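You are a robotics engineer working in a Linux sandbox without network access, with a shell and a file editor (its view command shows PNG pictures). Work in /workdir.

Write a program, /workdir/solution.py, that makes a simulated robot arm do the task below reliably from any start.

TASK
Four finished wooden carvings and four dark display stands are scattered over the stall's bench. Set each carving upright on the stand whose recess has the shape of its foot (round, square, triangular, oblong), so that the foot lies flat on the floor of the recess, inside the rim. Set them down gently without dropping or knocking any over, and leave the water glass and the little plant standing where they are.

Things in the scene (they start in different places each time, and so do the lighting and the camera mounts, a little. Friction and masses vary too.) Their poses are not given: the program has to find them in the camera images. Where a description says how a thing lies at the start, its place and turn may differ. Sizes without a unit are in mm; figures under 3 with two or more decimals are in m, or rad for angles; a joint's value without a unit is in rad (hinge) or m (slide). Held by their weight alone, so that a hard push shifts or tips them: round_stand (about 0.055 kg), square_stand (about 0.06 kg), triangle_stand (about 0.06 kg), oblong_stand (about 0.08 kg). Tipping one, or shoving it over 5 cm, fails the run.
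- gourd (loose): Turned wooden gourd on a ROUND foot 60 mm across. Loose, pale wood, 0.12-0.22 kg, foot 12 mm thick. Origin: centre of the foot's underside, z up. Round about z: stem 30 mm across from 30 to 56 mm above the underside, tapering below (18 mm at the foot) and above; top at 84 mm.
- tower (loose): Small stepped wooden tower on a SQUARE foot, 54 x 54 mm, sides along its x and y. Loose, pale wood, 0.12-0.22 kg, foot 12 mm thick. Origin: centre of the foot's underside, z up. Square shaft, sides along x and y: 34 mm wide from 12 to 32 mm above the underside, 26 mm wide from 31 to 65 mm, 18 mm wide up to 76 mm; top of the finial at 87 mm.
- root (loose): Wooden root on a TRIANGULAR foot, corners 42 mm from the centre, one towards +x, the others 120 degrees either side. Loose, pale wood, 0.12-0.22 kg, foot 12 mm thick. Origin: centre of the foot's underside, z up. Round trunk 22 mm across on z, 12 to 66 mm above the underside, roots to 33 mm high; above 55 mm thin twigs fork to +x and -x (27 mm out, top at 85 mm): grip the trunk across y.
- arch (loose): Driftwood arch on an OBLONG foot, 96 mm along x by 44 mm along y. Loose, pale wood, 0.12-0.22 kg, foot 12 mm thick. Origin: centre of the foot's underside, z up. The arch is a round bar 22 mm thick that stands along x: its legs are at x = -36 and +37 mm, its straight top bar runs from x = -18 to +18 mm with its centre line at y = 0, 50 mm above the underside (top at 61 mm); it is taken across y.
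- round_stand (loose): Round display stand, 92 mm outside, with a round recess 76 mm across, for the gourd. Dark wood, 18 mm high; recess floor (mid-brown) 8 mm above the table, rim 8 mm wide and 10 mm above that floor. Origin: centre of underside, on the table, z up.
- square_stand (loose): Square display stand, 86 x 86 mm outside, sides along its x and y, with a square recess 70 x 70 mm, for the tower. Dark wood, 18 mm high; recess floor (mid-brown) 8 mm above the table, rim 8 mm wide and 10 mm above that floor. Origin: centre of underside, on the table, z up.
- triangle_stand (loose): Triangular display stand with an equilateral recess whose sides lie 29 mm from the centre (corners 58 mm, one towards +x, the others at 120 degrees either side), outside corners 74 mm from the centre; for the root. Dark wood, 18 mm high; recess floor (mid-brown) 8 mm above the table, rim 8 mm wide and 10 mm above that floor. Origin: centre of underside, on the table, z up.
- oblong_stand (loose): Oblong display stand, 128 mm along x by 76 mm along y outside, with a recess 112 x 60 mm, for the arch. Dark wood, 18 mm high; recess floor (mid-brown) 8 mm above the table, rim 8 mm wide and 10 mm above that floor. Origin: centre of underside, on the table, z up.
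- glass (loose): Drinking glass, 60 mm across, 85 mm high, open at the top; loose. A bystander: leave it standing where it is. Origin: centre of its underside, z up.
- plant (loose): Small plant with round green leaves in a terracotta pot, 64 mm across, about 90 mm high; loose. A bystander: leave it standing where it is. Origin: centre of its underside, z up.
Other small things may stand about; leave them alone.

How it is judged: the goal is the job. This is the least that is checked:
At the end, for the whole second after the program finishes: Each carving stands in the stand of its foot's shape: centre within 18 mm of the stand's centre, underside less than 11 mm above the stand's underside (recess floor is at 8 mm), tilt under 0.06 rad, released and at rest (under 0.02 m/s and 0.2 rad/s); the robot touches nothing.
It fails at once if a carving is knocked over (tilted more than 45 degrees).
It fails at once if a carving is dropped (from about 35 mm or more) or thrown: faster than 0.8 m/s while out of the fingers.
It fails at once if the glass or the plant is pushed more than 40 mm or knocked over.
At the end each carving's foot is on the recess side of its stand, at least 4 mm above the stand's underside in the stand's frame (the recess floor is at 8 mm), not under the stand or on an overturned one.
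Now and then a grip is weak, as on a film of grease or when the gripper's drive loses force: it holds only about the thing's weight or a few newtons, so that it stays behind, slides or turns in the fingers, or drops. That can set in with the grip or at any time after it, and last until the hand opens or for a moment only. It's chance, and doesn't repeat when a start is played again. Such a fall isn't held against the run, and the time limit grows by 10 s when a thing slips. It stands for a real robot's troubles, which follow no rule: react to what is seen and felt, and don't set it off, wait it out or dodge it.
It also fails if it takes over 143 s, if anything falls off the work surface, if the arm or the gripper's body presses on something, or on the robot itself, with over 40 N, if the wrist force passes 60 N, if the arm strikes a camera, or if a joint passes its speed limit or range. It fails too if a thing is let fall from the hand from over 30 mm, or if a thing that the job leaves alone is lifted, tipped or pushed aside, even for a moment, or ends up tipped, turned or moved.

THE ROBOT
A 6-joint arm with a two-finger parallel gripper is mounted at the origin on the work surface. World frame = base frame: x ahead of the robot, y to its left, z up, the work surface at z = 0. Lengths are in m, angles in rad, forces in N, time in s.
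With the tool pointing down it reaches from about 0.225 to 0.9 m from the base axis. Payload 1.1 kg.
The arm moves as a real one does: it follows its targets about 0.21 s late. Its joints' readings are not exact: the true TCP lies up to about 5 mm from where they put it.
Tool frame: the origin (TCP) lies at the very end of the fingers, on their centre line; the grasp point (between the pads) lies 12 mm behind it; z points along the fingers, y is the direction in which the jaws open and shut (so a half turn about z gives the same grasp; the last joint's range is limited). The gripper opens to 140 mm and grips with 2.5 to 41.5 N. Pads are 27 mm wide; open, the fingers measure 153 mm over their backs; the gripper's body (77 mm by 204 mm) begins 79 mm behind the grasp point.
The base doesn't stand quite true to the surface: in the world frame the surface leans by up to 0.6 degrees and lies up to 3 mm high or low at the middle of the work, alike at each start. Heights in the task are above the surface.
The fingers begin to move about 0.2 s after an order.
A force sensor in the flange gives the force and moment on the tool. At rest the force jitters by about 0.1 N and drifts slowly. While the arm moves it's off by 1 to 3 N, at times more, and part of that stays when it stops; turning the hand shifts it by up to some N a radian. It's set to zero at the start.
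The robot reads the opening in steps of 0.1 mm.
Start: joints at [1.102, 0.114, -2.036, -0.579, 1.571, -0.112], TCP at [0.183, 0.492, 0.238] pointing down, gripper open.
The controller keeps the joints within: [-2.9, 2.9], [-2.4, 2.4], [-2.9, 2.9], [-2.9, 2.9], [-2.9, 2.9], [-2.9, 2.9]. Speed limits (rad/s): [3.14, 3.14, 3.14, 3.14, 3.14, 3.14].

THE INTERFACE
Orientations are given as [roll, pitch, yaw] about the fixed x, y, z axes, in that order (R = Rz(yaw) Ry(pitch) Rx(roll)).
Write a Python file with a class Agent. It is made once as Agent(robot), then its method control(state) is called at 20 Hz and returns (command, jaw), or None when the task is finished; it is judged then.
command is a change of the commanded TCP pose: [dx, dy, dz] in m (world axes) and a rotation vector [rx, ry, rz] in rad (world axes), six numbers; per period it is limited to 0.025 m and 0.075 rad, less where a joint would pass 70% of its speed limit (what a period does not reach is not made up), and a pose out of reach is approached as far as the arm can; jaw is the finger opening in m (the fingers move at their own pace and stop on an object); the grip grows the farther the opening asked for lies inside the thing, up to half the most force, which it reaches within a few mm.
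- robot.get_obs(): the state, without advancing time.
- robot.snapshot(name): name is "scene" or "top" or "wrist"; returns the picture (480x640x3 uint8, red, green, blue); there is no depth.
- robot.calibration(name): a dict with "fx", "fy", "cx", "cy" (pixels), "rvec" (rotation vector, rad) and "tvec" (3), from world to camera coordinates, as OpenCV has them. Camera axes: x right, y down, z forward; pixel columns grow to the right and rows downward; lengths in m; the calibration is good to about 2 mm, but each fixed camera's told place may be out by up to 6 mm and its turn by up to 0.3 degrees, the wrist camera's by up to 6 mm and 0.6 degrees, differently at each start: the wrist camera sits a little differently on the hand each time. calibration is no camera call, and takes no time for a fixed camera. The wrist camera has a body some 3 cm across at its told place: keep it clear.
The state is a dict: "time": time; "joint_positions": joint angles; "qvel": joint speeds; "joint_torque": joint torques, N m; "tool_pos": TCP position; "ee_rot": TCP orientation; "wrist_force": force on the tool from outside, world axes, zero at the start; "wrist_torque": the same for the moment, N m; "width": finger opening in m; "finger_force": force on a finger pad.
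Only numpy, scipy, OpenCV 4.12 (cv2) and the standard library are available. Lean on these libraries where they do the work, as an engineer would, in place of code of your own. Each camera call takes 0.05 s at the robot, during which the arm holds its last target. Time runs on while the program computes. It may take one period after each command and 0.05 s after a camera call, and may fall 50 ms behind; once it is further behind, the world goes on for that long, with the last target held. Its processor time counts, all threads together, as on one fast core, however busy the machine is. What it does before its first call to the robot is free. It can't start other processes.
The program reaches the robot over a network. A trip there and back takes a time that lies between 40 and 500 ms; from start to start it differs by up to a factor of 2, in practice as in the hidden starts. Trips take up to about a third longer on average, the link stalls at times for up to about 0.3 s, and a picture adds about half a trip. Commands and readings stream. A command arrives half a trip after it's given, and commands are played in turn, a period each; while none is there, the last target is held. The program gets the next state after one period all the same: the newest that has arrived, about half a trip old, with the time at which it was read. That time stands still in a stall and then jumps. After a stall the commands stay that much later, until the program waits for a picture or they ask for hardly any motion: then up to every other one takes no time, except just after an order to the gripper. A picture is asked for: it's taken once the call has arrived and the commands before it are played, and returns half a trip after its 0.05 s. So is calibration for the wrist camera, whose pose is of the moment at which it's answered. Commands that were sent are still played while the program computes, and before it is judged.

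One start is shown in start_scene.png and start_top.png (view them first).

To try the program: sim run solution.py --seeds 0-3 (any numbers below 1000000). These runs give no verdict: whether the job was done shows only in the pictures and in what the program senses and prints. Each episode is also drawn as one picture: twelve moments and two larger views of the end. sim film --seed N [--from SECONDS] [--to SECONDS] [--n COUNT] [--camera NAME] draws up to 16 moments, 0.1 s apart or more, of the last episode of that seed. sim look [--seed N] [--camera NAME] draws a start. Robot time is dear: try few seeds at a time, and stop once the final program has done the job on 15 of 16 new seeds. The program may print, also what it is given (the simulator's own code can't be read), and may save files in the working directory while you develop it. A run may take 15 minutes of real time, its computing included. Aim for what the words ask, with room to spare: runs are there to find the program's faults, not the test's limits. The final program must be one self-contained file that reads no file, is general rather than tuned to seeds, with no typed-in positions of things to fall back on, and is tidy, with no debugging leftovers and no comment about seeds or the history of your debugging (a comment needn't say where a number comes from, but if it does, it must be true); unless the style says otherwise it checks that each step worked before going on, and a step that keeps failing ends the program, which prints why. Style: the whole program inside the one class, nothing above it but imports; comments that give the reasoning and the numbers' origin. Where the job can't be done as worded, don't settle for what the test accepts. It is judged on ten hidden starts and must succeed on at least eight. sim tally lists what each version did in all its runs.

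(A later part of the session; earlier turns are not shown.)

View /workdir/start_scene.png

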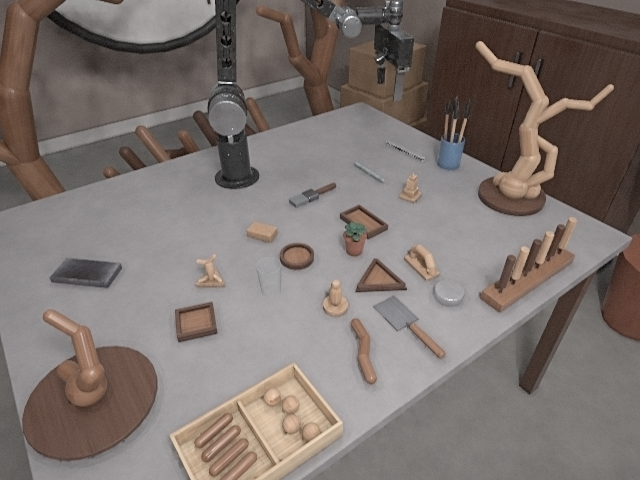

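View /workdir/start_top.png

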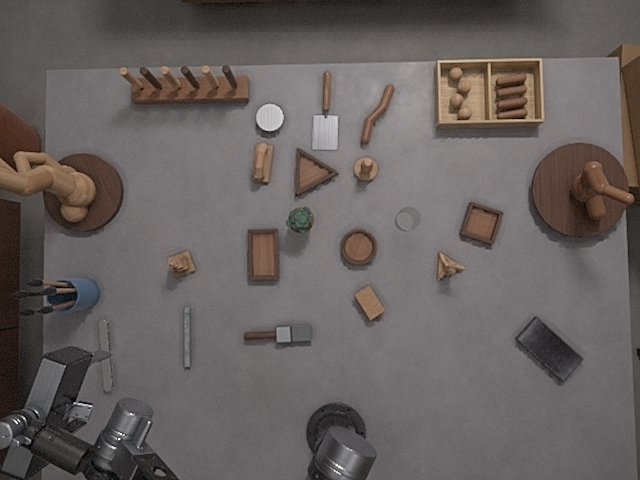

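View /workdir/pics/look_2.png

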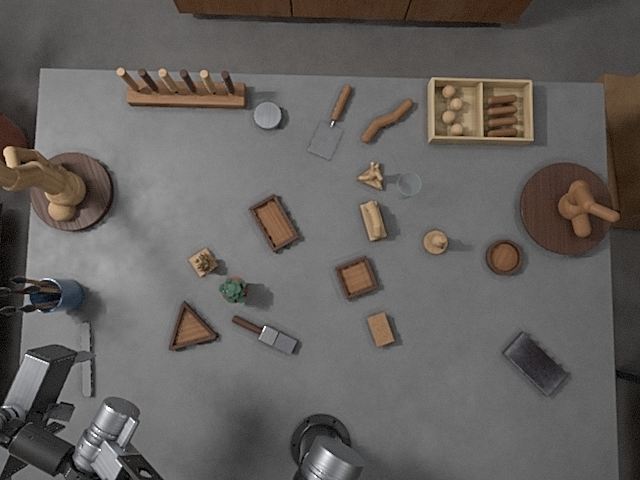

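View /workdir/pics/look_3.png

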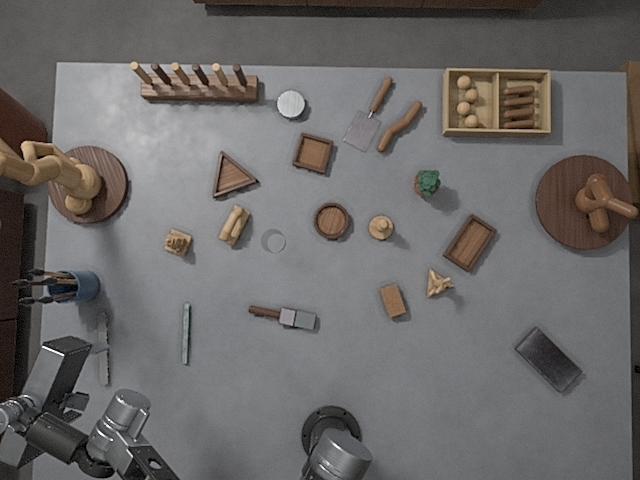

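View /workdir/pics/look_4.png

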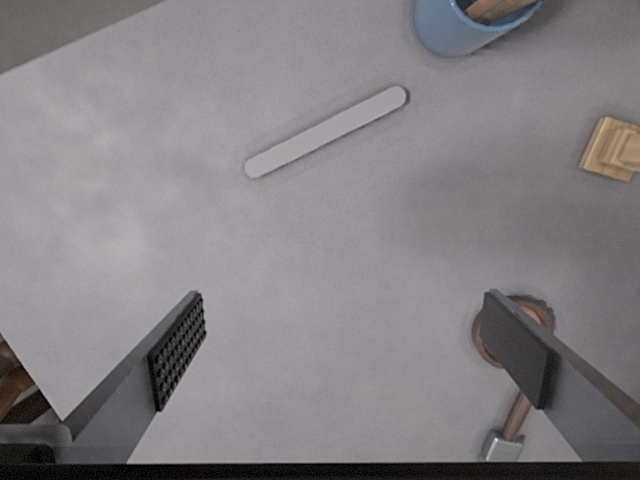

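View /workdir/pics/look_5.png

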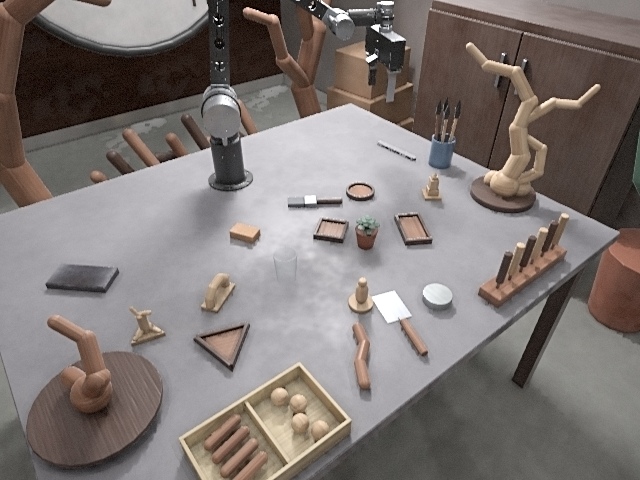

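```bash
cd /workdir; mkdir -p data; cat > probe.py <<'E'
import numpy as np, cv2, pickle, time, os
class Agent:
    def __init__(s, robot):
        s.r=robot
    def control(s, st):
        d={'st':st}
        for n in ['top','scene','wrist']:
            d[n]=s.r.snapshot(n); d[n+'_cal']=s.r.calibration(n)
            print(n, d[n+'_cal'], s.r.get_obs()['time'])
        print(st)
        k=len(os.listdir('/workdir/data'))
        pickle.dump(d,open('/workdir/data/start_%d.pkl'%time.time_ns(),'wb'))
        return None
E
sim run probe.py --seeds 0-1; ls data
```

```text
seed 0: ran (1.73 s)
  peaks (forces smoothed over 0.04 s; joint_speed as a share of its limit): {'wrist_N': 0.01, 'joint_speed': 0.0}
  printed:
    top {'fx': 467.2152323374477, 'fy': 467.2152323374477, 'cx': 326.07059450038685, 'cy': 245.99816436994516, 'rvec': array([ 2.17319505, -2.18904685,  0.09061947]), 'tvec': array([-0.00330379,  0.49637303,  1.13837708])} 0.1
    scene {'fx': 461.2191971032141, 'fy': 461.2191971032141, 'cx': 322.44481729363685, 'cy': 241.9268193535911, 'rvec': array([ 2.08026043,  1.03710245, -0.47679528]), 'tvec': array([-0.29736468, -0.22107364,  1.56775239])} 0.225
    wrist {'fx': 372.77368994815754, 'fy': 372.77368994815754, 'cx': 325.67003550235677, 'cy': 246.061453538756, 'rvec': array([-2.80575159,  0.50483066,  0.07562877]), 'tvec': array([0.01335628, 0.46379751, 0.56847856])} 0.4083
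    {'time': 0.0, 'joint_positions': array([ 1.10199503,  0.11381298, -2.03697288, -0.57775564,  1.57080442,
           -0.11202002]), 'qvel': array([ 0.00094392, -0.00061652, -0.00161814, -0.00032337, -0.00150414,
           -0.0004813 ]), 'joint_torque': array([-7.37810513e-03, -1.45266997e+01,  1.02845827e+01, -2.20034654e+00,
           -1.50086169e-02,  1.91216877e-02]), 'tool_pos': array([0.18301288, 0.49123758, 0.2377214 ]), 'ee_rot': array([-3.14133489e+00,  2.21899131e-03,  1.21401533e+00]), 'wrist_force': array([0., 0., 0.]), 'wrist_torque': array([-8.21015035e-05, -1.15519438e-03,  6.98789097e-04]), 'finger_force': 0.0, 'width': 0.13968}
seed 1: ran (1.75 s)
  peaks (forces smoothed over 0.04 s; joint_speed as a share of its limit): {'wrist_N': 0.01, 'joint_speed': 0.0}
  printed:
    top {'fx': 467.2152323374477, 'fy': 467.2152323374477, 'cx': 326.07059450038685, 'cy': 245.99816436994516, 'rvec': array([ 2.15201463, -2.19604634,  0.09648912]), 'tvec': array([0.01758991, 0.49166508, 1.15612099])} 0.1083
    scene {'fx': 461.2191971032141, 'fy': 461.2191971032141, 'cx': 322.44481729363685, 'cy': 241.9268193535911, 'rvec': array([ 2.06010336,  1.00586239, -0.47404579]), 'tvec': array([-0.31149487, -0.21199039,  1.55588214])} 0.2417
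    wrist {'fx': 372.77368994815754, 'fy': 372.77368994815754, 'cx': 325.67003550235677, 'cy': 246.061453538756, 'rvec': array([-2.80575116,  0.50483087,  0.0756286 ]), 'tvec': array([0.01336225, 0.46379678, 0.56848304])} 0.425
    {'time': 0.0, 'joint_positions': array([ 1.10200435,  0.11382153, -2.03698588, -0.57776492,  1.57080705,
           -0.11199536]), 'qvel': array([-0.00014482,  0.00015097, -0.00138593,  0.00026636,  0.00152549,
            0.00089245]), 'joint_torque': array([ 3.00885668e-03, -1.45895096e+01,  1.03082894e+01, -2.19323324e+00,
            3.79210288e-02,  4.45669034e-02]), 'tool_pos': array([0.18300611, 0.49123631, 0.23771225]), 'ee_rot': array([-3.14133096e+00,  2.23089368e-03,  1.21399999e+00]), 'wrist_force': array([0., 0., 0.]), 'wrist_torque': array([0.01338936, 0.00892573, 0.00504526]), 'finger_force': 0.0, 'width': 0.13968}
2 run
start_1799220667017145898.pkl
start_1799220668286200966.pkl
```

```bash
cd /workdir; cat > t.py <<'E'
import pickle,glob,numpy as np,cv2
from scipy.spatial.transform import Rotation as R
np.set_printoptions(precision=4,suppress=True)
d=pickle.load(open(sorted(glob.glob('data/*'))[0],'rb'))
for n in ['top','scene','wrist']:
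    c=d[n+'_cal'];Rc=R.from_rotvec(c['rvec']).as_matrix();C=-Rc.T@c['tvec'];print(n,C,Rc[2])
Rt=R.from_euler('xyz',d['st']['ee_rot']).as_matrix()
print(Rt); print(Rt.T@(C-d['st']['tool_pos'])); print(Rt.T@Rc.T)
ims=[pickle.load(open(f,'rb')) for f in sorted(glob.glob('data/*'))]
cv2.imwrite('o.png',np.hstack([d['wrist'] for d in ims])[...,::-1])
cv2.imwrite('o2.png',cv2.resize(ims[0]['top'][100:360,130:550,::-1],None,fx=3,fy=3,interpolation=cv2.INTER_CUBIC))
E
python3 t.py
```

View /workdir/o.png

View /workdir/o2.png

```text
top [0.3853 0.0065 1.1959] [ 0.0905  0.001  -0.9959]
scene [ 1.2475 -0.5892  0.8119] [-0.6107  0.484  -0.6268]
wrist [0.1999 0.5752 0.4094] [-0.1017 -0.2719 -0.9569]
[[ 0.3493  0.937  -0.001 ]
 [ 0.937  -0.3493 -0.002 ]
 [-0.0022 -0.0003 -1.    ]]
[ 0.0843 -0.0135 -0.1718]
[[ 0.0007 -0.9576 -0.2882]
 [ 1.      0.0007 -0.    ]
 [ 0.0002 -0.2882  0.9576]]
```

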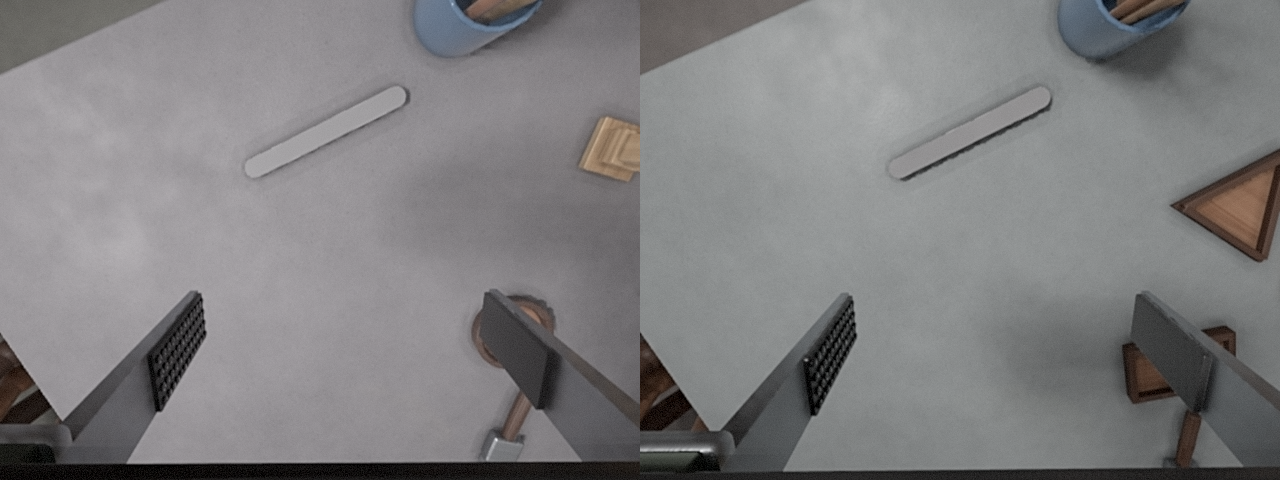

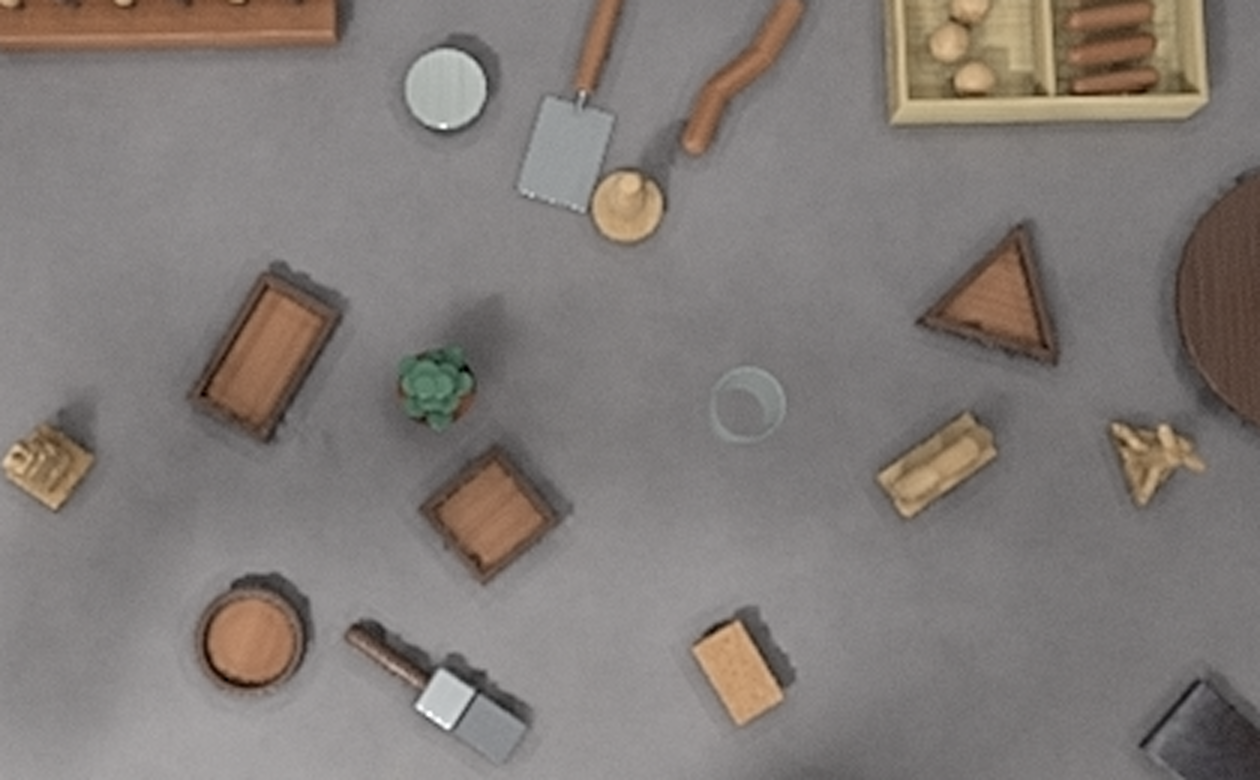

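```bash
cd /workdir; cat > probe2.py <<'E'
import numpy as np, cv2, pickle, time, os
from scipy.spatial.transform import Rotation as R
class Agent:
    def __init__(s, robot):
        s.r=robot; s.g=None; s.jaw=0.14; s.log=[]; s.views=[]
    def control(s, st):
        s.st=st; s.log.append((st, getattr(s,'p',None)))
        if s.g is None: s.g=s.main()
        c=next(s.g,None)
        return None if c is None else (c,s.jaw)
    def move(s,p,yaw):
        p=np.array(p,float); d=p-s.p; dy=yaw-s.yaw
        n=int(max(np.linalg.norm(d)/0.3,abs(dy)/0.9,0.3)*1.5/0.05)+1
        u=np.linspace(0,1,n+1);u=u*u*(3-2*u)
        for k in np.diff(u):
            s.p=s.p+d*k
            yield np.r_[d*k,0,0,dy*k]
        s.yaw=yaw
        for i in range(12): yield np.zeros(6)
    def snap(s,n='wrist'):
        im=s.r.snapshot(n); c=s.r.calibration(n); st=s.r.get_obs()
        s.views.append(dict(n=n,im=im,cal=c,st=st))
        print(n,round(st['time'],2),np.round(st['tool_pos']-s.p,4),np.round(st['ee_rot'],4),np.round(st['joint_positions'],3),np.round(st['wrist_force'],2),st['width'])
    def main(s):
        s.p=np.array(s.st['tool_pos']); s.yaw=s.st['ee_rot'][2]
        for n in ['top','scene','wrist']: s.snap(n)
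        for p,y,j in [((.42,.3,.15),.6,.14),((.5,.1,.15),0,.07),((.5,.1,.15),1.5,.07),((.5,.1,.15),-1.5,.07),((.55,-.1,.15),-.2,.03),((.45,-.3,.15),-.6,.14)]:
            s.jaw=j
            yield from s.move(p,y); s.snap()
            if y==0: s.snap('scene')
        pickle.dump((s.views,s.log),open('/workdir/data/views_%d.pkl'%time.time_ns(),'wb'))
E
sim run probe2.py --seeds 2-3; cat > t.py <<'E'
import pickle,glob,numpy as np,cv2
for k,f in enumerate(sorted(glob.glob('data/views*'))):
    v,l=pickle.load(open(f,'rb'))
    ims=[x['im'] for x in v[3:]]
    ims=ims[:2]+ims[3:]
    cv2.imwrite('o%d.png'%k,np.vstack([np.hstack(ims[:3]),np.hstack(ims[3:6])])[...,::-1])
cv2.imwrite('o2.png',np.vstack([cv2.resize(pickle.load(open(f,'rb'))[0][2]['im'][270:480,60:620,::-1],None,fx=3,fy=3,interpolation=cv2.INTER_CUBIC) for f in sorted(glob.glob('data/views*'))]))
cv2.imwrite('o3.png',cv2.resize(v[5]['im'][50:330,200:520,::-1],None,fx=3,fy=3,interpolation=cv2.INTER_CUBIC))
E
python3 t.py
```

View /workdir/o0.png

View /workdir/o1.png

View /workdir/o2.png

View /workdir/o3.png

```text
seed 2: ran (20.06 s)
  peaks (forces smoothed over 0.04 s; joint_speed as a share of its limit): {'wrist_N': 0.7, 'joint_speed': 0.36}
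  printed:
    top 0.09 [ 0. -0. -0.] [-3.1413e+00  2.2000e-03  1.2140e+00] [ 1.102  0.114 -2.037 -0.578  1.571 -0.112] [ 0.02  0.21 -0.05] 0.13968
    scene 0.22 [-0.  0.  0.] [-3.1413e+00  2.2000e-03  1.2140e+00] [ 1.102  0.114 -2.037 -0.578  1.571 -0.112] [-0.03  0.07  0.05] 0.13968
    wrist 0.37 [0. 0. 0.] [-3.1413e+00  2.2000e-03  1.2140e+00] [ 1.102  0.114 -2.037 -0.578  1.571 -0.112] [-0.2  -0.11  0.07] 0.13968
    wrist 2.72 [0.0002 0.0008 0.0008] [-3.1416 -0.      0.6005] [ 0.508  0.25  -2.168 -0.847  1.571 -0.093] [-1.17 -1.07  0.02] 0.13968
    wrist 4.58 [0.0003 0.0009 0.0008] [3.1416e+00 0.0000e+00 6.0000e-04] [ 0.084  0.238 -2.185 -0.852  1.571  0.083] [-1.74 -0.7   0.87] 0.069984
    scene 4.69 [0.0003 0.0008 0.0008] [-3.1416e+00  1.0000e-04  3.0000e-04] [ 0.084  0.238 -2.185 -0.852  1.571  0.083] [-1.57 -0.92  0.87] 0.069984
    wrist 8.01 [0.0004 0.0007 0.0008] [-3.1415 -0.      1.4999] [ 0.083  0.238 -2.185 -0.852  1.571 -1.417] [-0.09  0.78 -0.22] 0.069984
    wrist 13.83 [0.0004 0.0007 0.0008] [ 3.1415 -0.     -1.4999] [ 0.083  0.238 -2.185 -0.852  1.571  1.583] [-4.27  0.98  0.15] 0.069984
    wrist 16.79 [0.0004 0.0008 0.0008] [-3.1415  0.     -0.1999] [-0.284  0.327 -2.054 -0.81   1.571 -0.084] [-2.24 -1.1  -0.36] 0.029952
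    wrist 18.74 [0.0006 0.0011 0.0008] [-3.1415  0.     -0.5992] [-0.695  0.293 -2.105 -0.827  1.571 -0.095] [-3.19 -0.18  0.01] 0.13968
seed 3: ran (20.05 s)
  peaks (forces smoothed over 0.04 s; joint_speed as a share of its limit): {'wrist_N': 0.7, 'joint_speed': 0.36}
  printed:
    top 0.09 [ 0. -0.  0.] [-3.1413e+00  2.2000e-03  1.2140e+00] [ 1.102  0.114 -2.037 -0.578  1.571 -0.112] [ 0.08 -0.19  0.03] 0.13968
    scene 0.21 [ 0. -0.  0.] [-3.1413e+00  2.2000e-03  1.2140e+00] [ 1.102  0.114 -2.037 -0.578  1.571 -0.112] [-0.14  0.02  0.14] 0.13968
    wrist 0.37 [0. 0. 0.] [-3.1413e+00  2.2000e-03  1.2140e+00] [ 1.102  0.114 -2.037 -0.578  1.571 -0.112] [-0.05  0.1   0.01] 0.13968
    wrist 2.73 [0.0002 0.0008 0.0008] [-3.1416 -0.      0.6004] [ 0.508  0.25  -2.168 -0.847  1.571 -0.093] [-0.06 -0.9  -0.79] 0.13968
    wrist 4.58 [0.0003 0.0009 0.0008] [3.1416e+00 0.0000e+00 6.0000e-04] [ 0.084  0.238 -2.185 -0.852  1.571  0.083] [-0.33 -2.09 -0.07] 0.069984
    scene 4.7 [0.0003 0.0008 0.0008] [-3.1416e+00  1.0000e-04  3.0000e-04] [ 0.084  0.238 -2.185 -0.852  1.571  0.083] [-0.32 -1.74  0.05] 0.069984
    wrist 8.06 [0.0004 0.0007 0.0007] [-3.1415  0.      1.4999] [ 0.083  0.238 -2.185 -0.852  1.571 -1.417] [-0.46  0.19 -0.62] 0.069984
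    wrist 13.87 [0.0003 0.0007 0.0007] [ 3.1415  0.     -1.5   ] [ 0.083  0.238 -2.185 -0.852  1.571  1.583] [-1.85 -2.65 -0.97] 0.069984
    wrist 16.82 [0.0004 0.0008 0.0008] [-3.1415 -0.     -0.1999] [-0.284  0.327 -2.054 -0.81   1.571 -0.084] [-0.27 -2.35 -0.72] 0.029952
    wrist 18.73 [0.0005 0.0009 0.0008] [-3.1415e+00  1.0000e-04 -5.9950e-01] [-0.695  0.293 -2.104 -0.827  1.571 -0.095] [ 0.39 -2.69 -0.62] 0.13968
seed 2 drawn, picture: /workdir/pics/film_4_2.png
seed 3 drawn, picture: /workdir/pics/film_4_3.png
2 run
```

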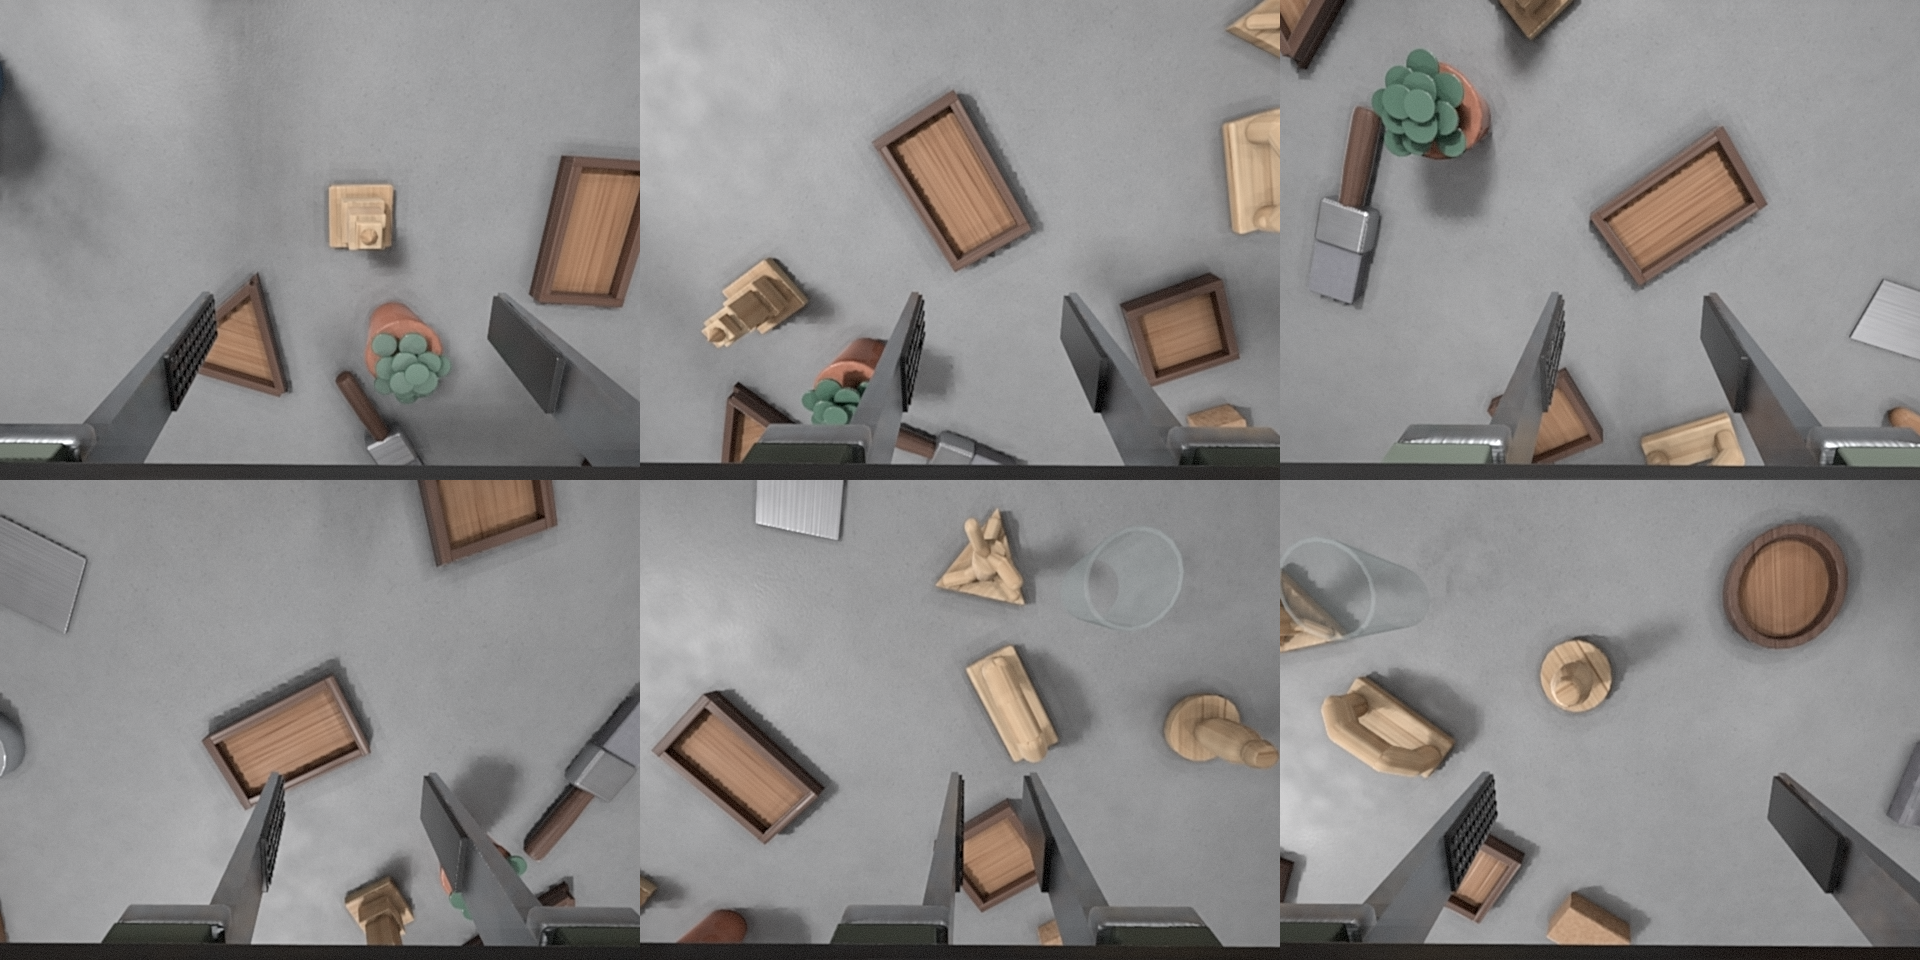

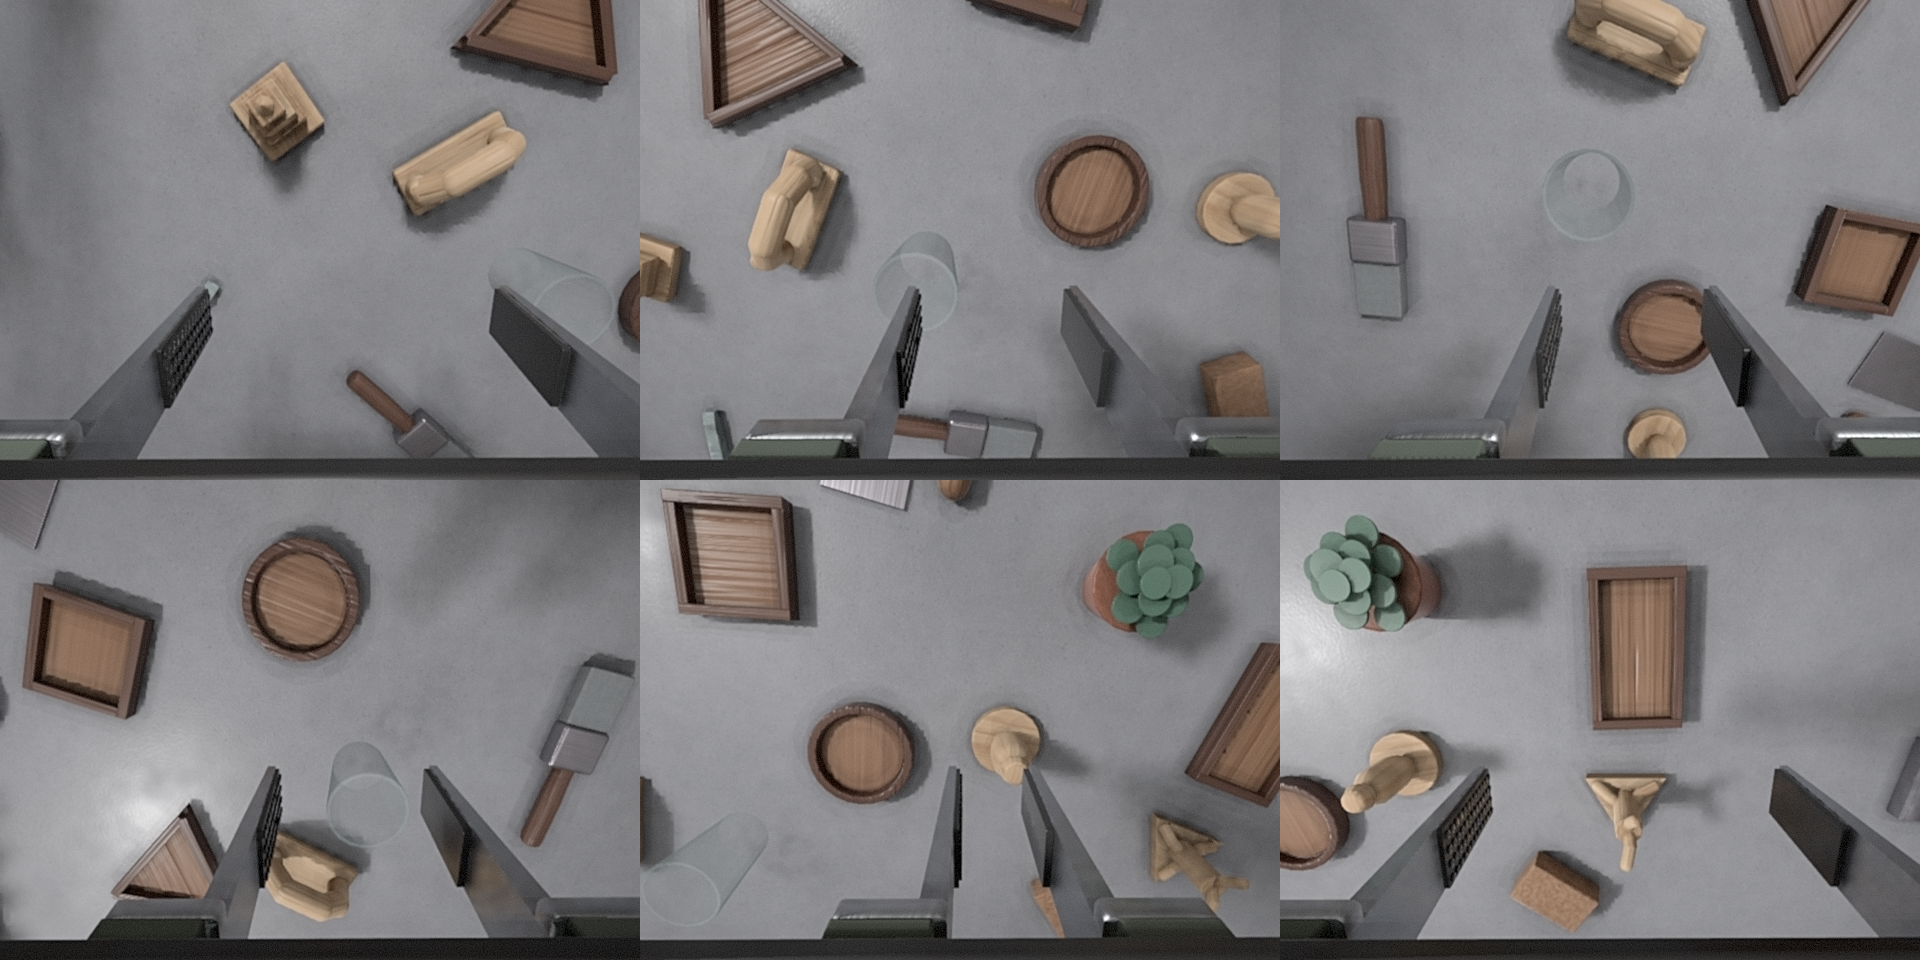

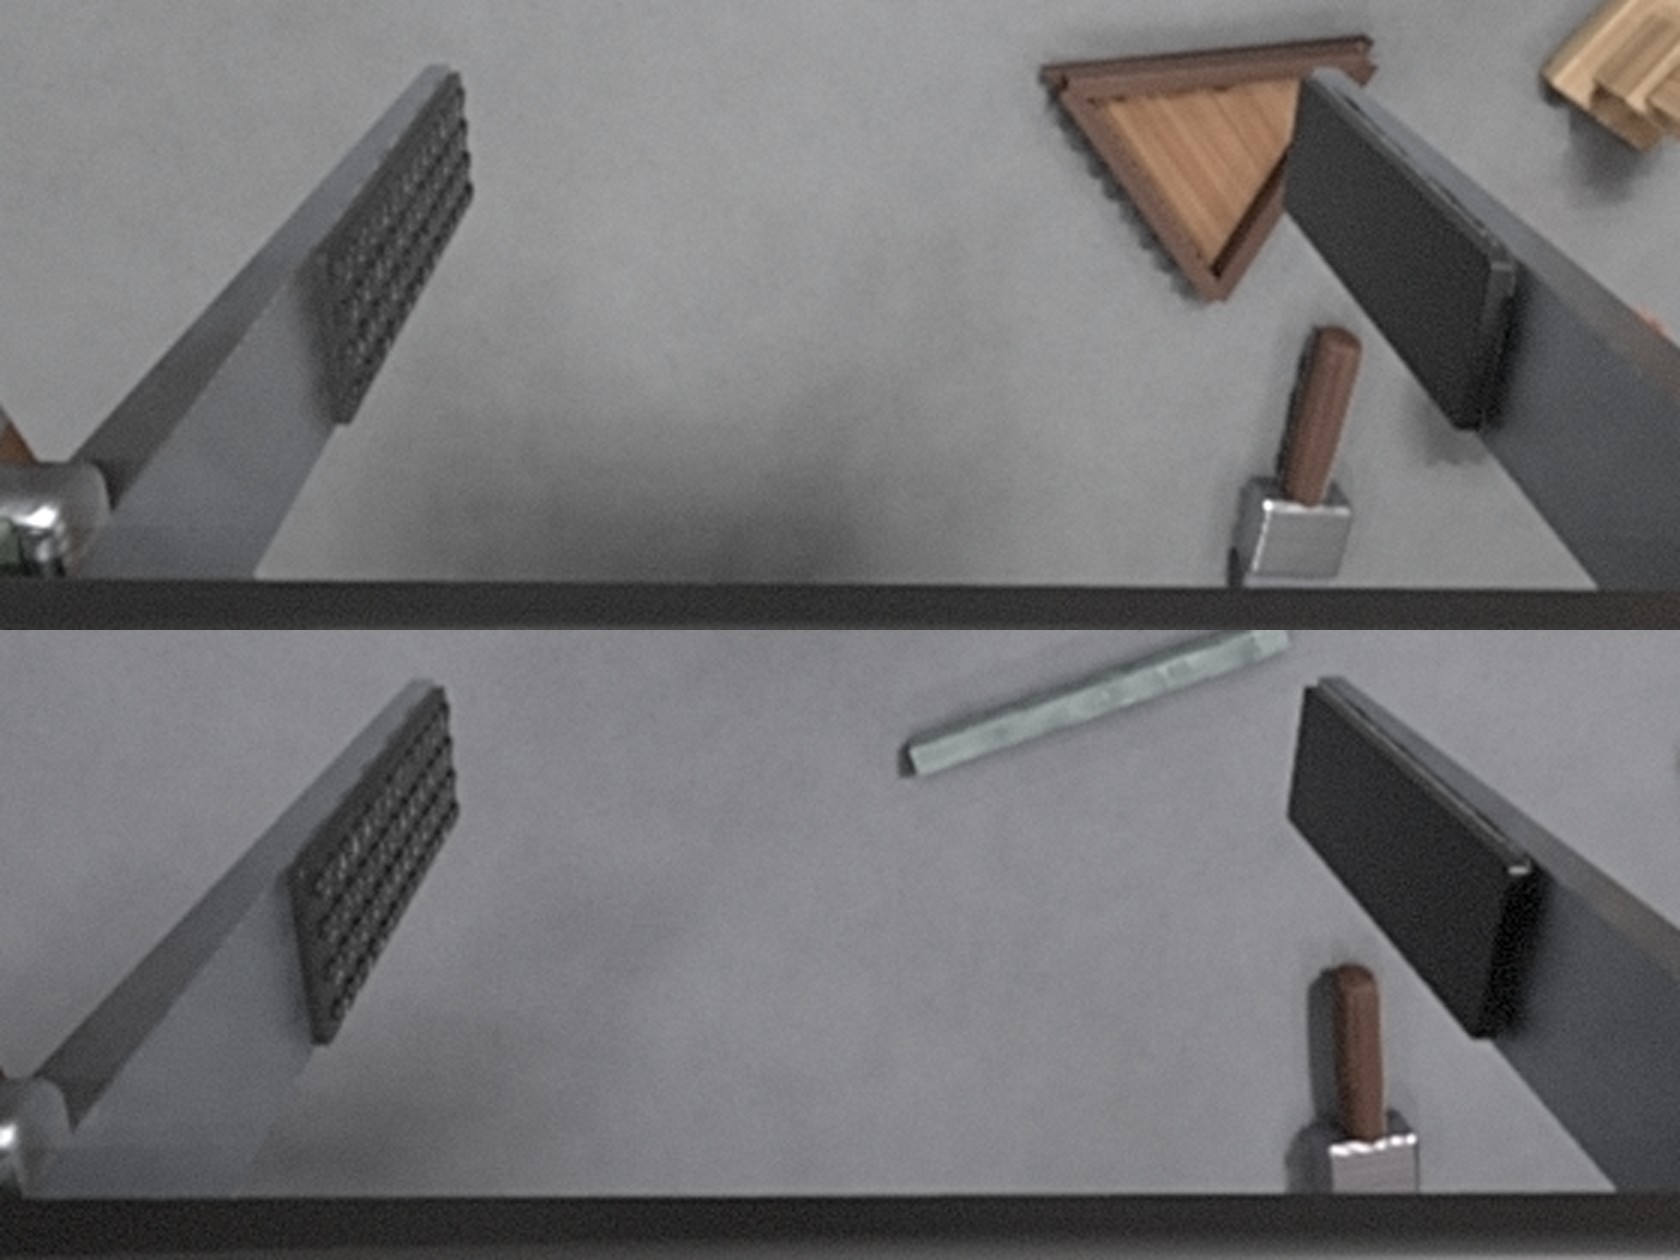

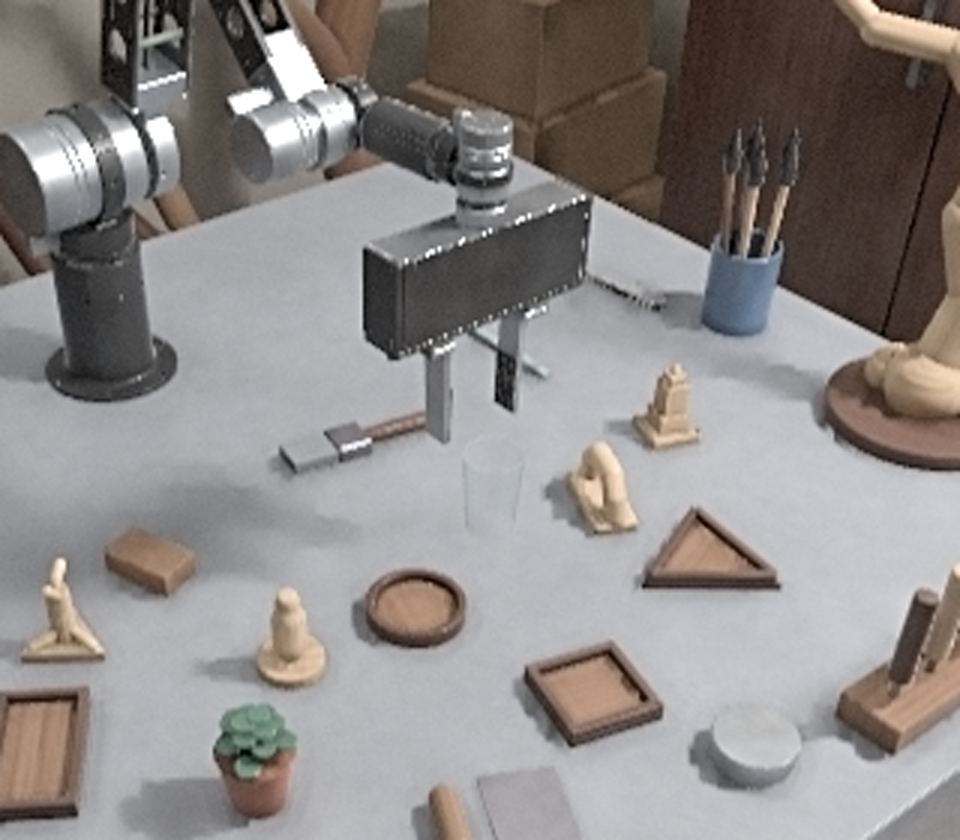

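```bash
cd /workdir; sed -i '/print/d' probe.py; sim run probe.py --seeds 4-17 | tail -1; cat > t.py <<'E'
import pickle,glob,numpy as np,cv2
D=[pickle.load(open(f,'rb')) for f in sorted(glob.glob('data/start*'))]
ims=[d['top'][50:400,20:630] for d in D[4:]]
cv2.imwrite('o.png',np.vstack([np.hstack(ims[i:i+3]) for i in range(0,12,3)])[...,::-1])
def ch(im):
    f=cv2.GaussianBlur(im.astype(np.float32),(0,0),0.7)
    f=f/ (np.median(f.reshape(-1,3),0)/np.median(f))
    c=(f[...,0]-f[...,2])/(f.sum(2)/3+15)
    return np.clip(c*400+40,0,255).astype(np.uint8)
v,l=pickle.load(open(sorted(glob.glob('data/views*'))[1],'rb'))
ims=[ch(x['im']) for x in v if x['n']=='wrist'][1:]+[ch(v[0]['im']),ch(v[1]['im']),ch(D[7]['top'])]
cv2.imwrite('o1.png',np.vstack([np.hstack(ims[i:i+3]) for i in range(0,9,3)]))
E
python3 t.py
```

View /workdir/o.png

View /workdir/o1.png

```text
14 run
```

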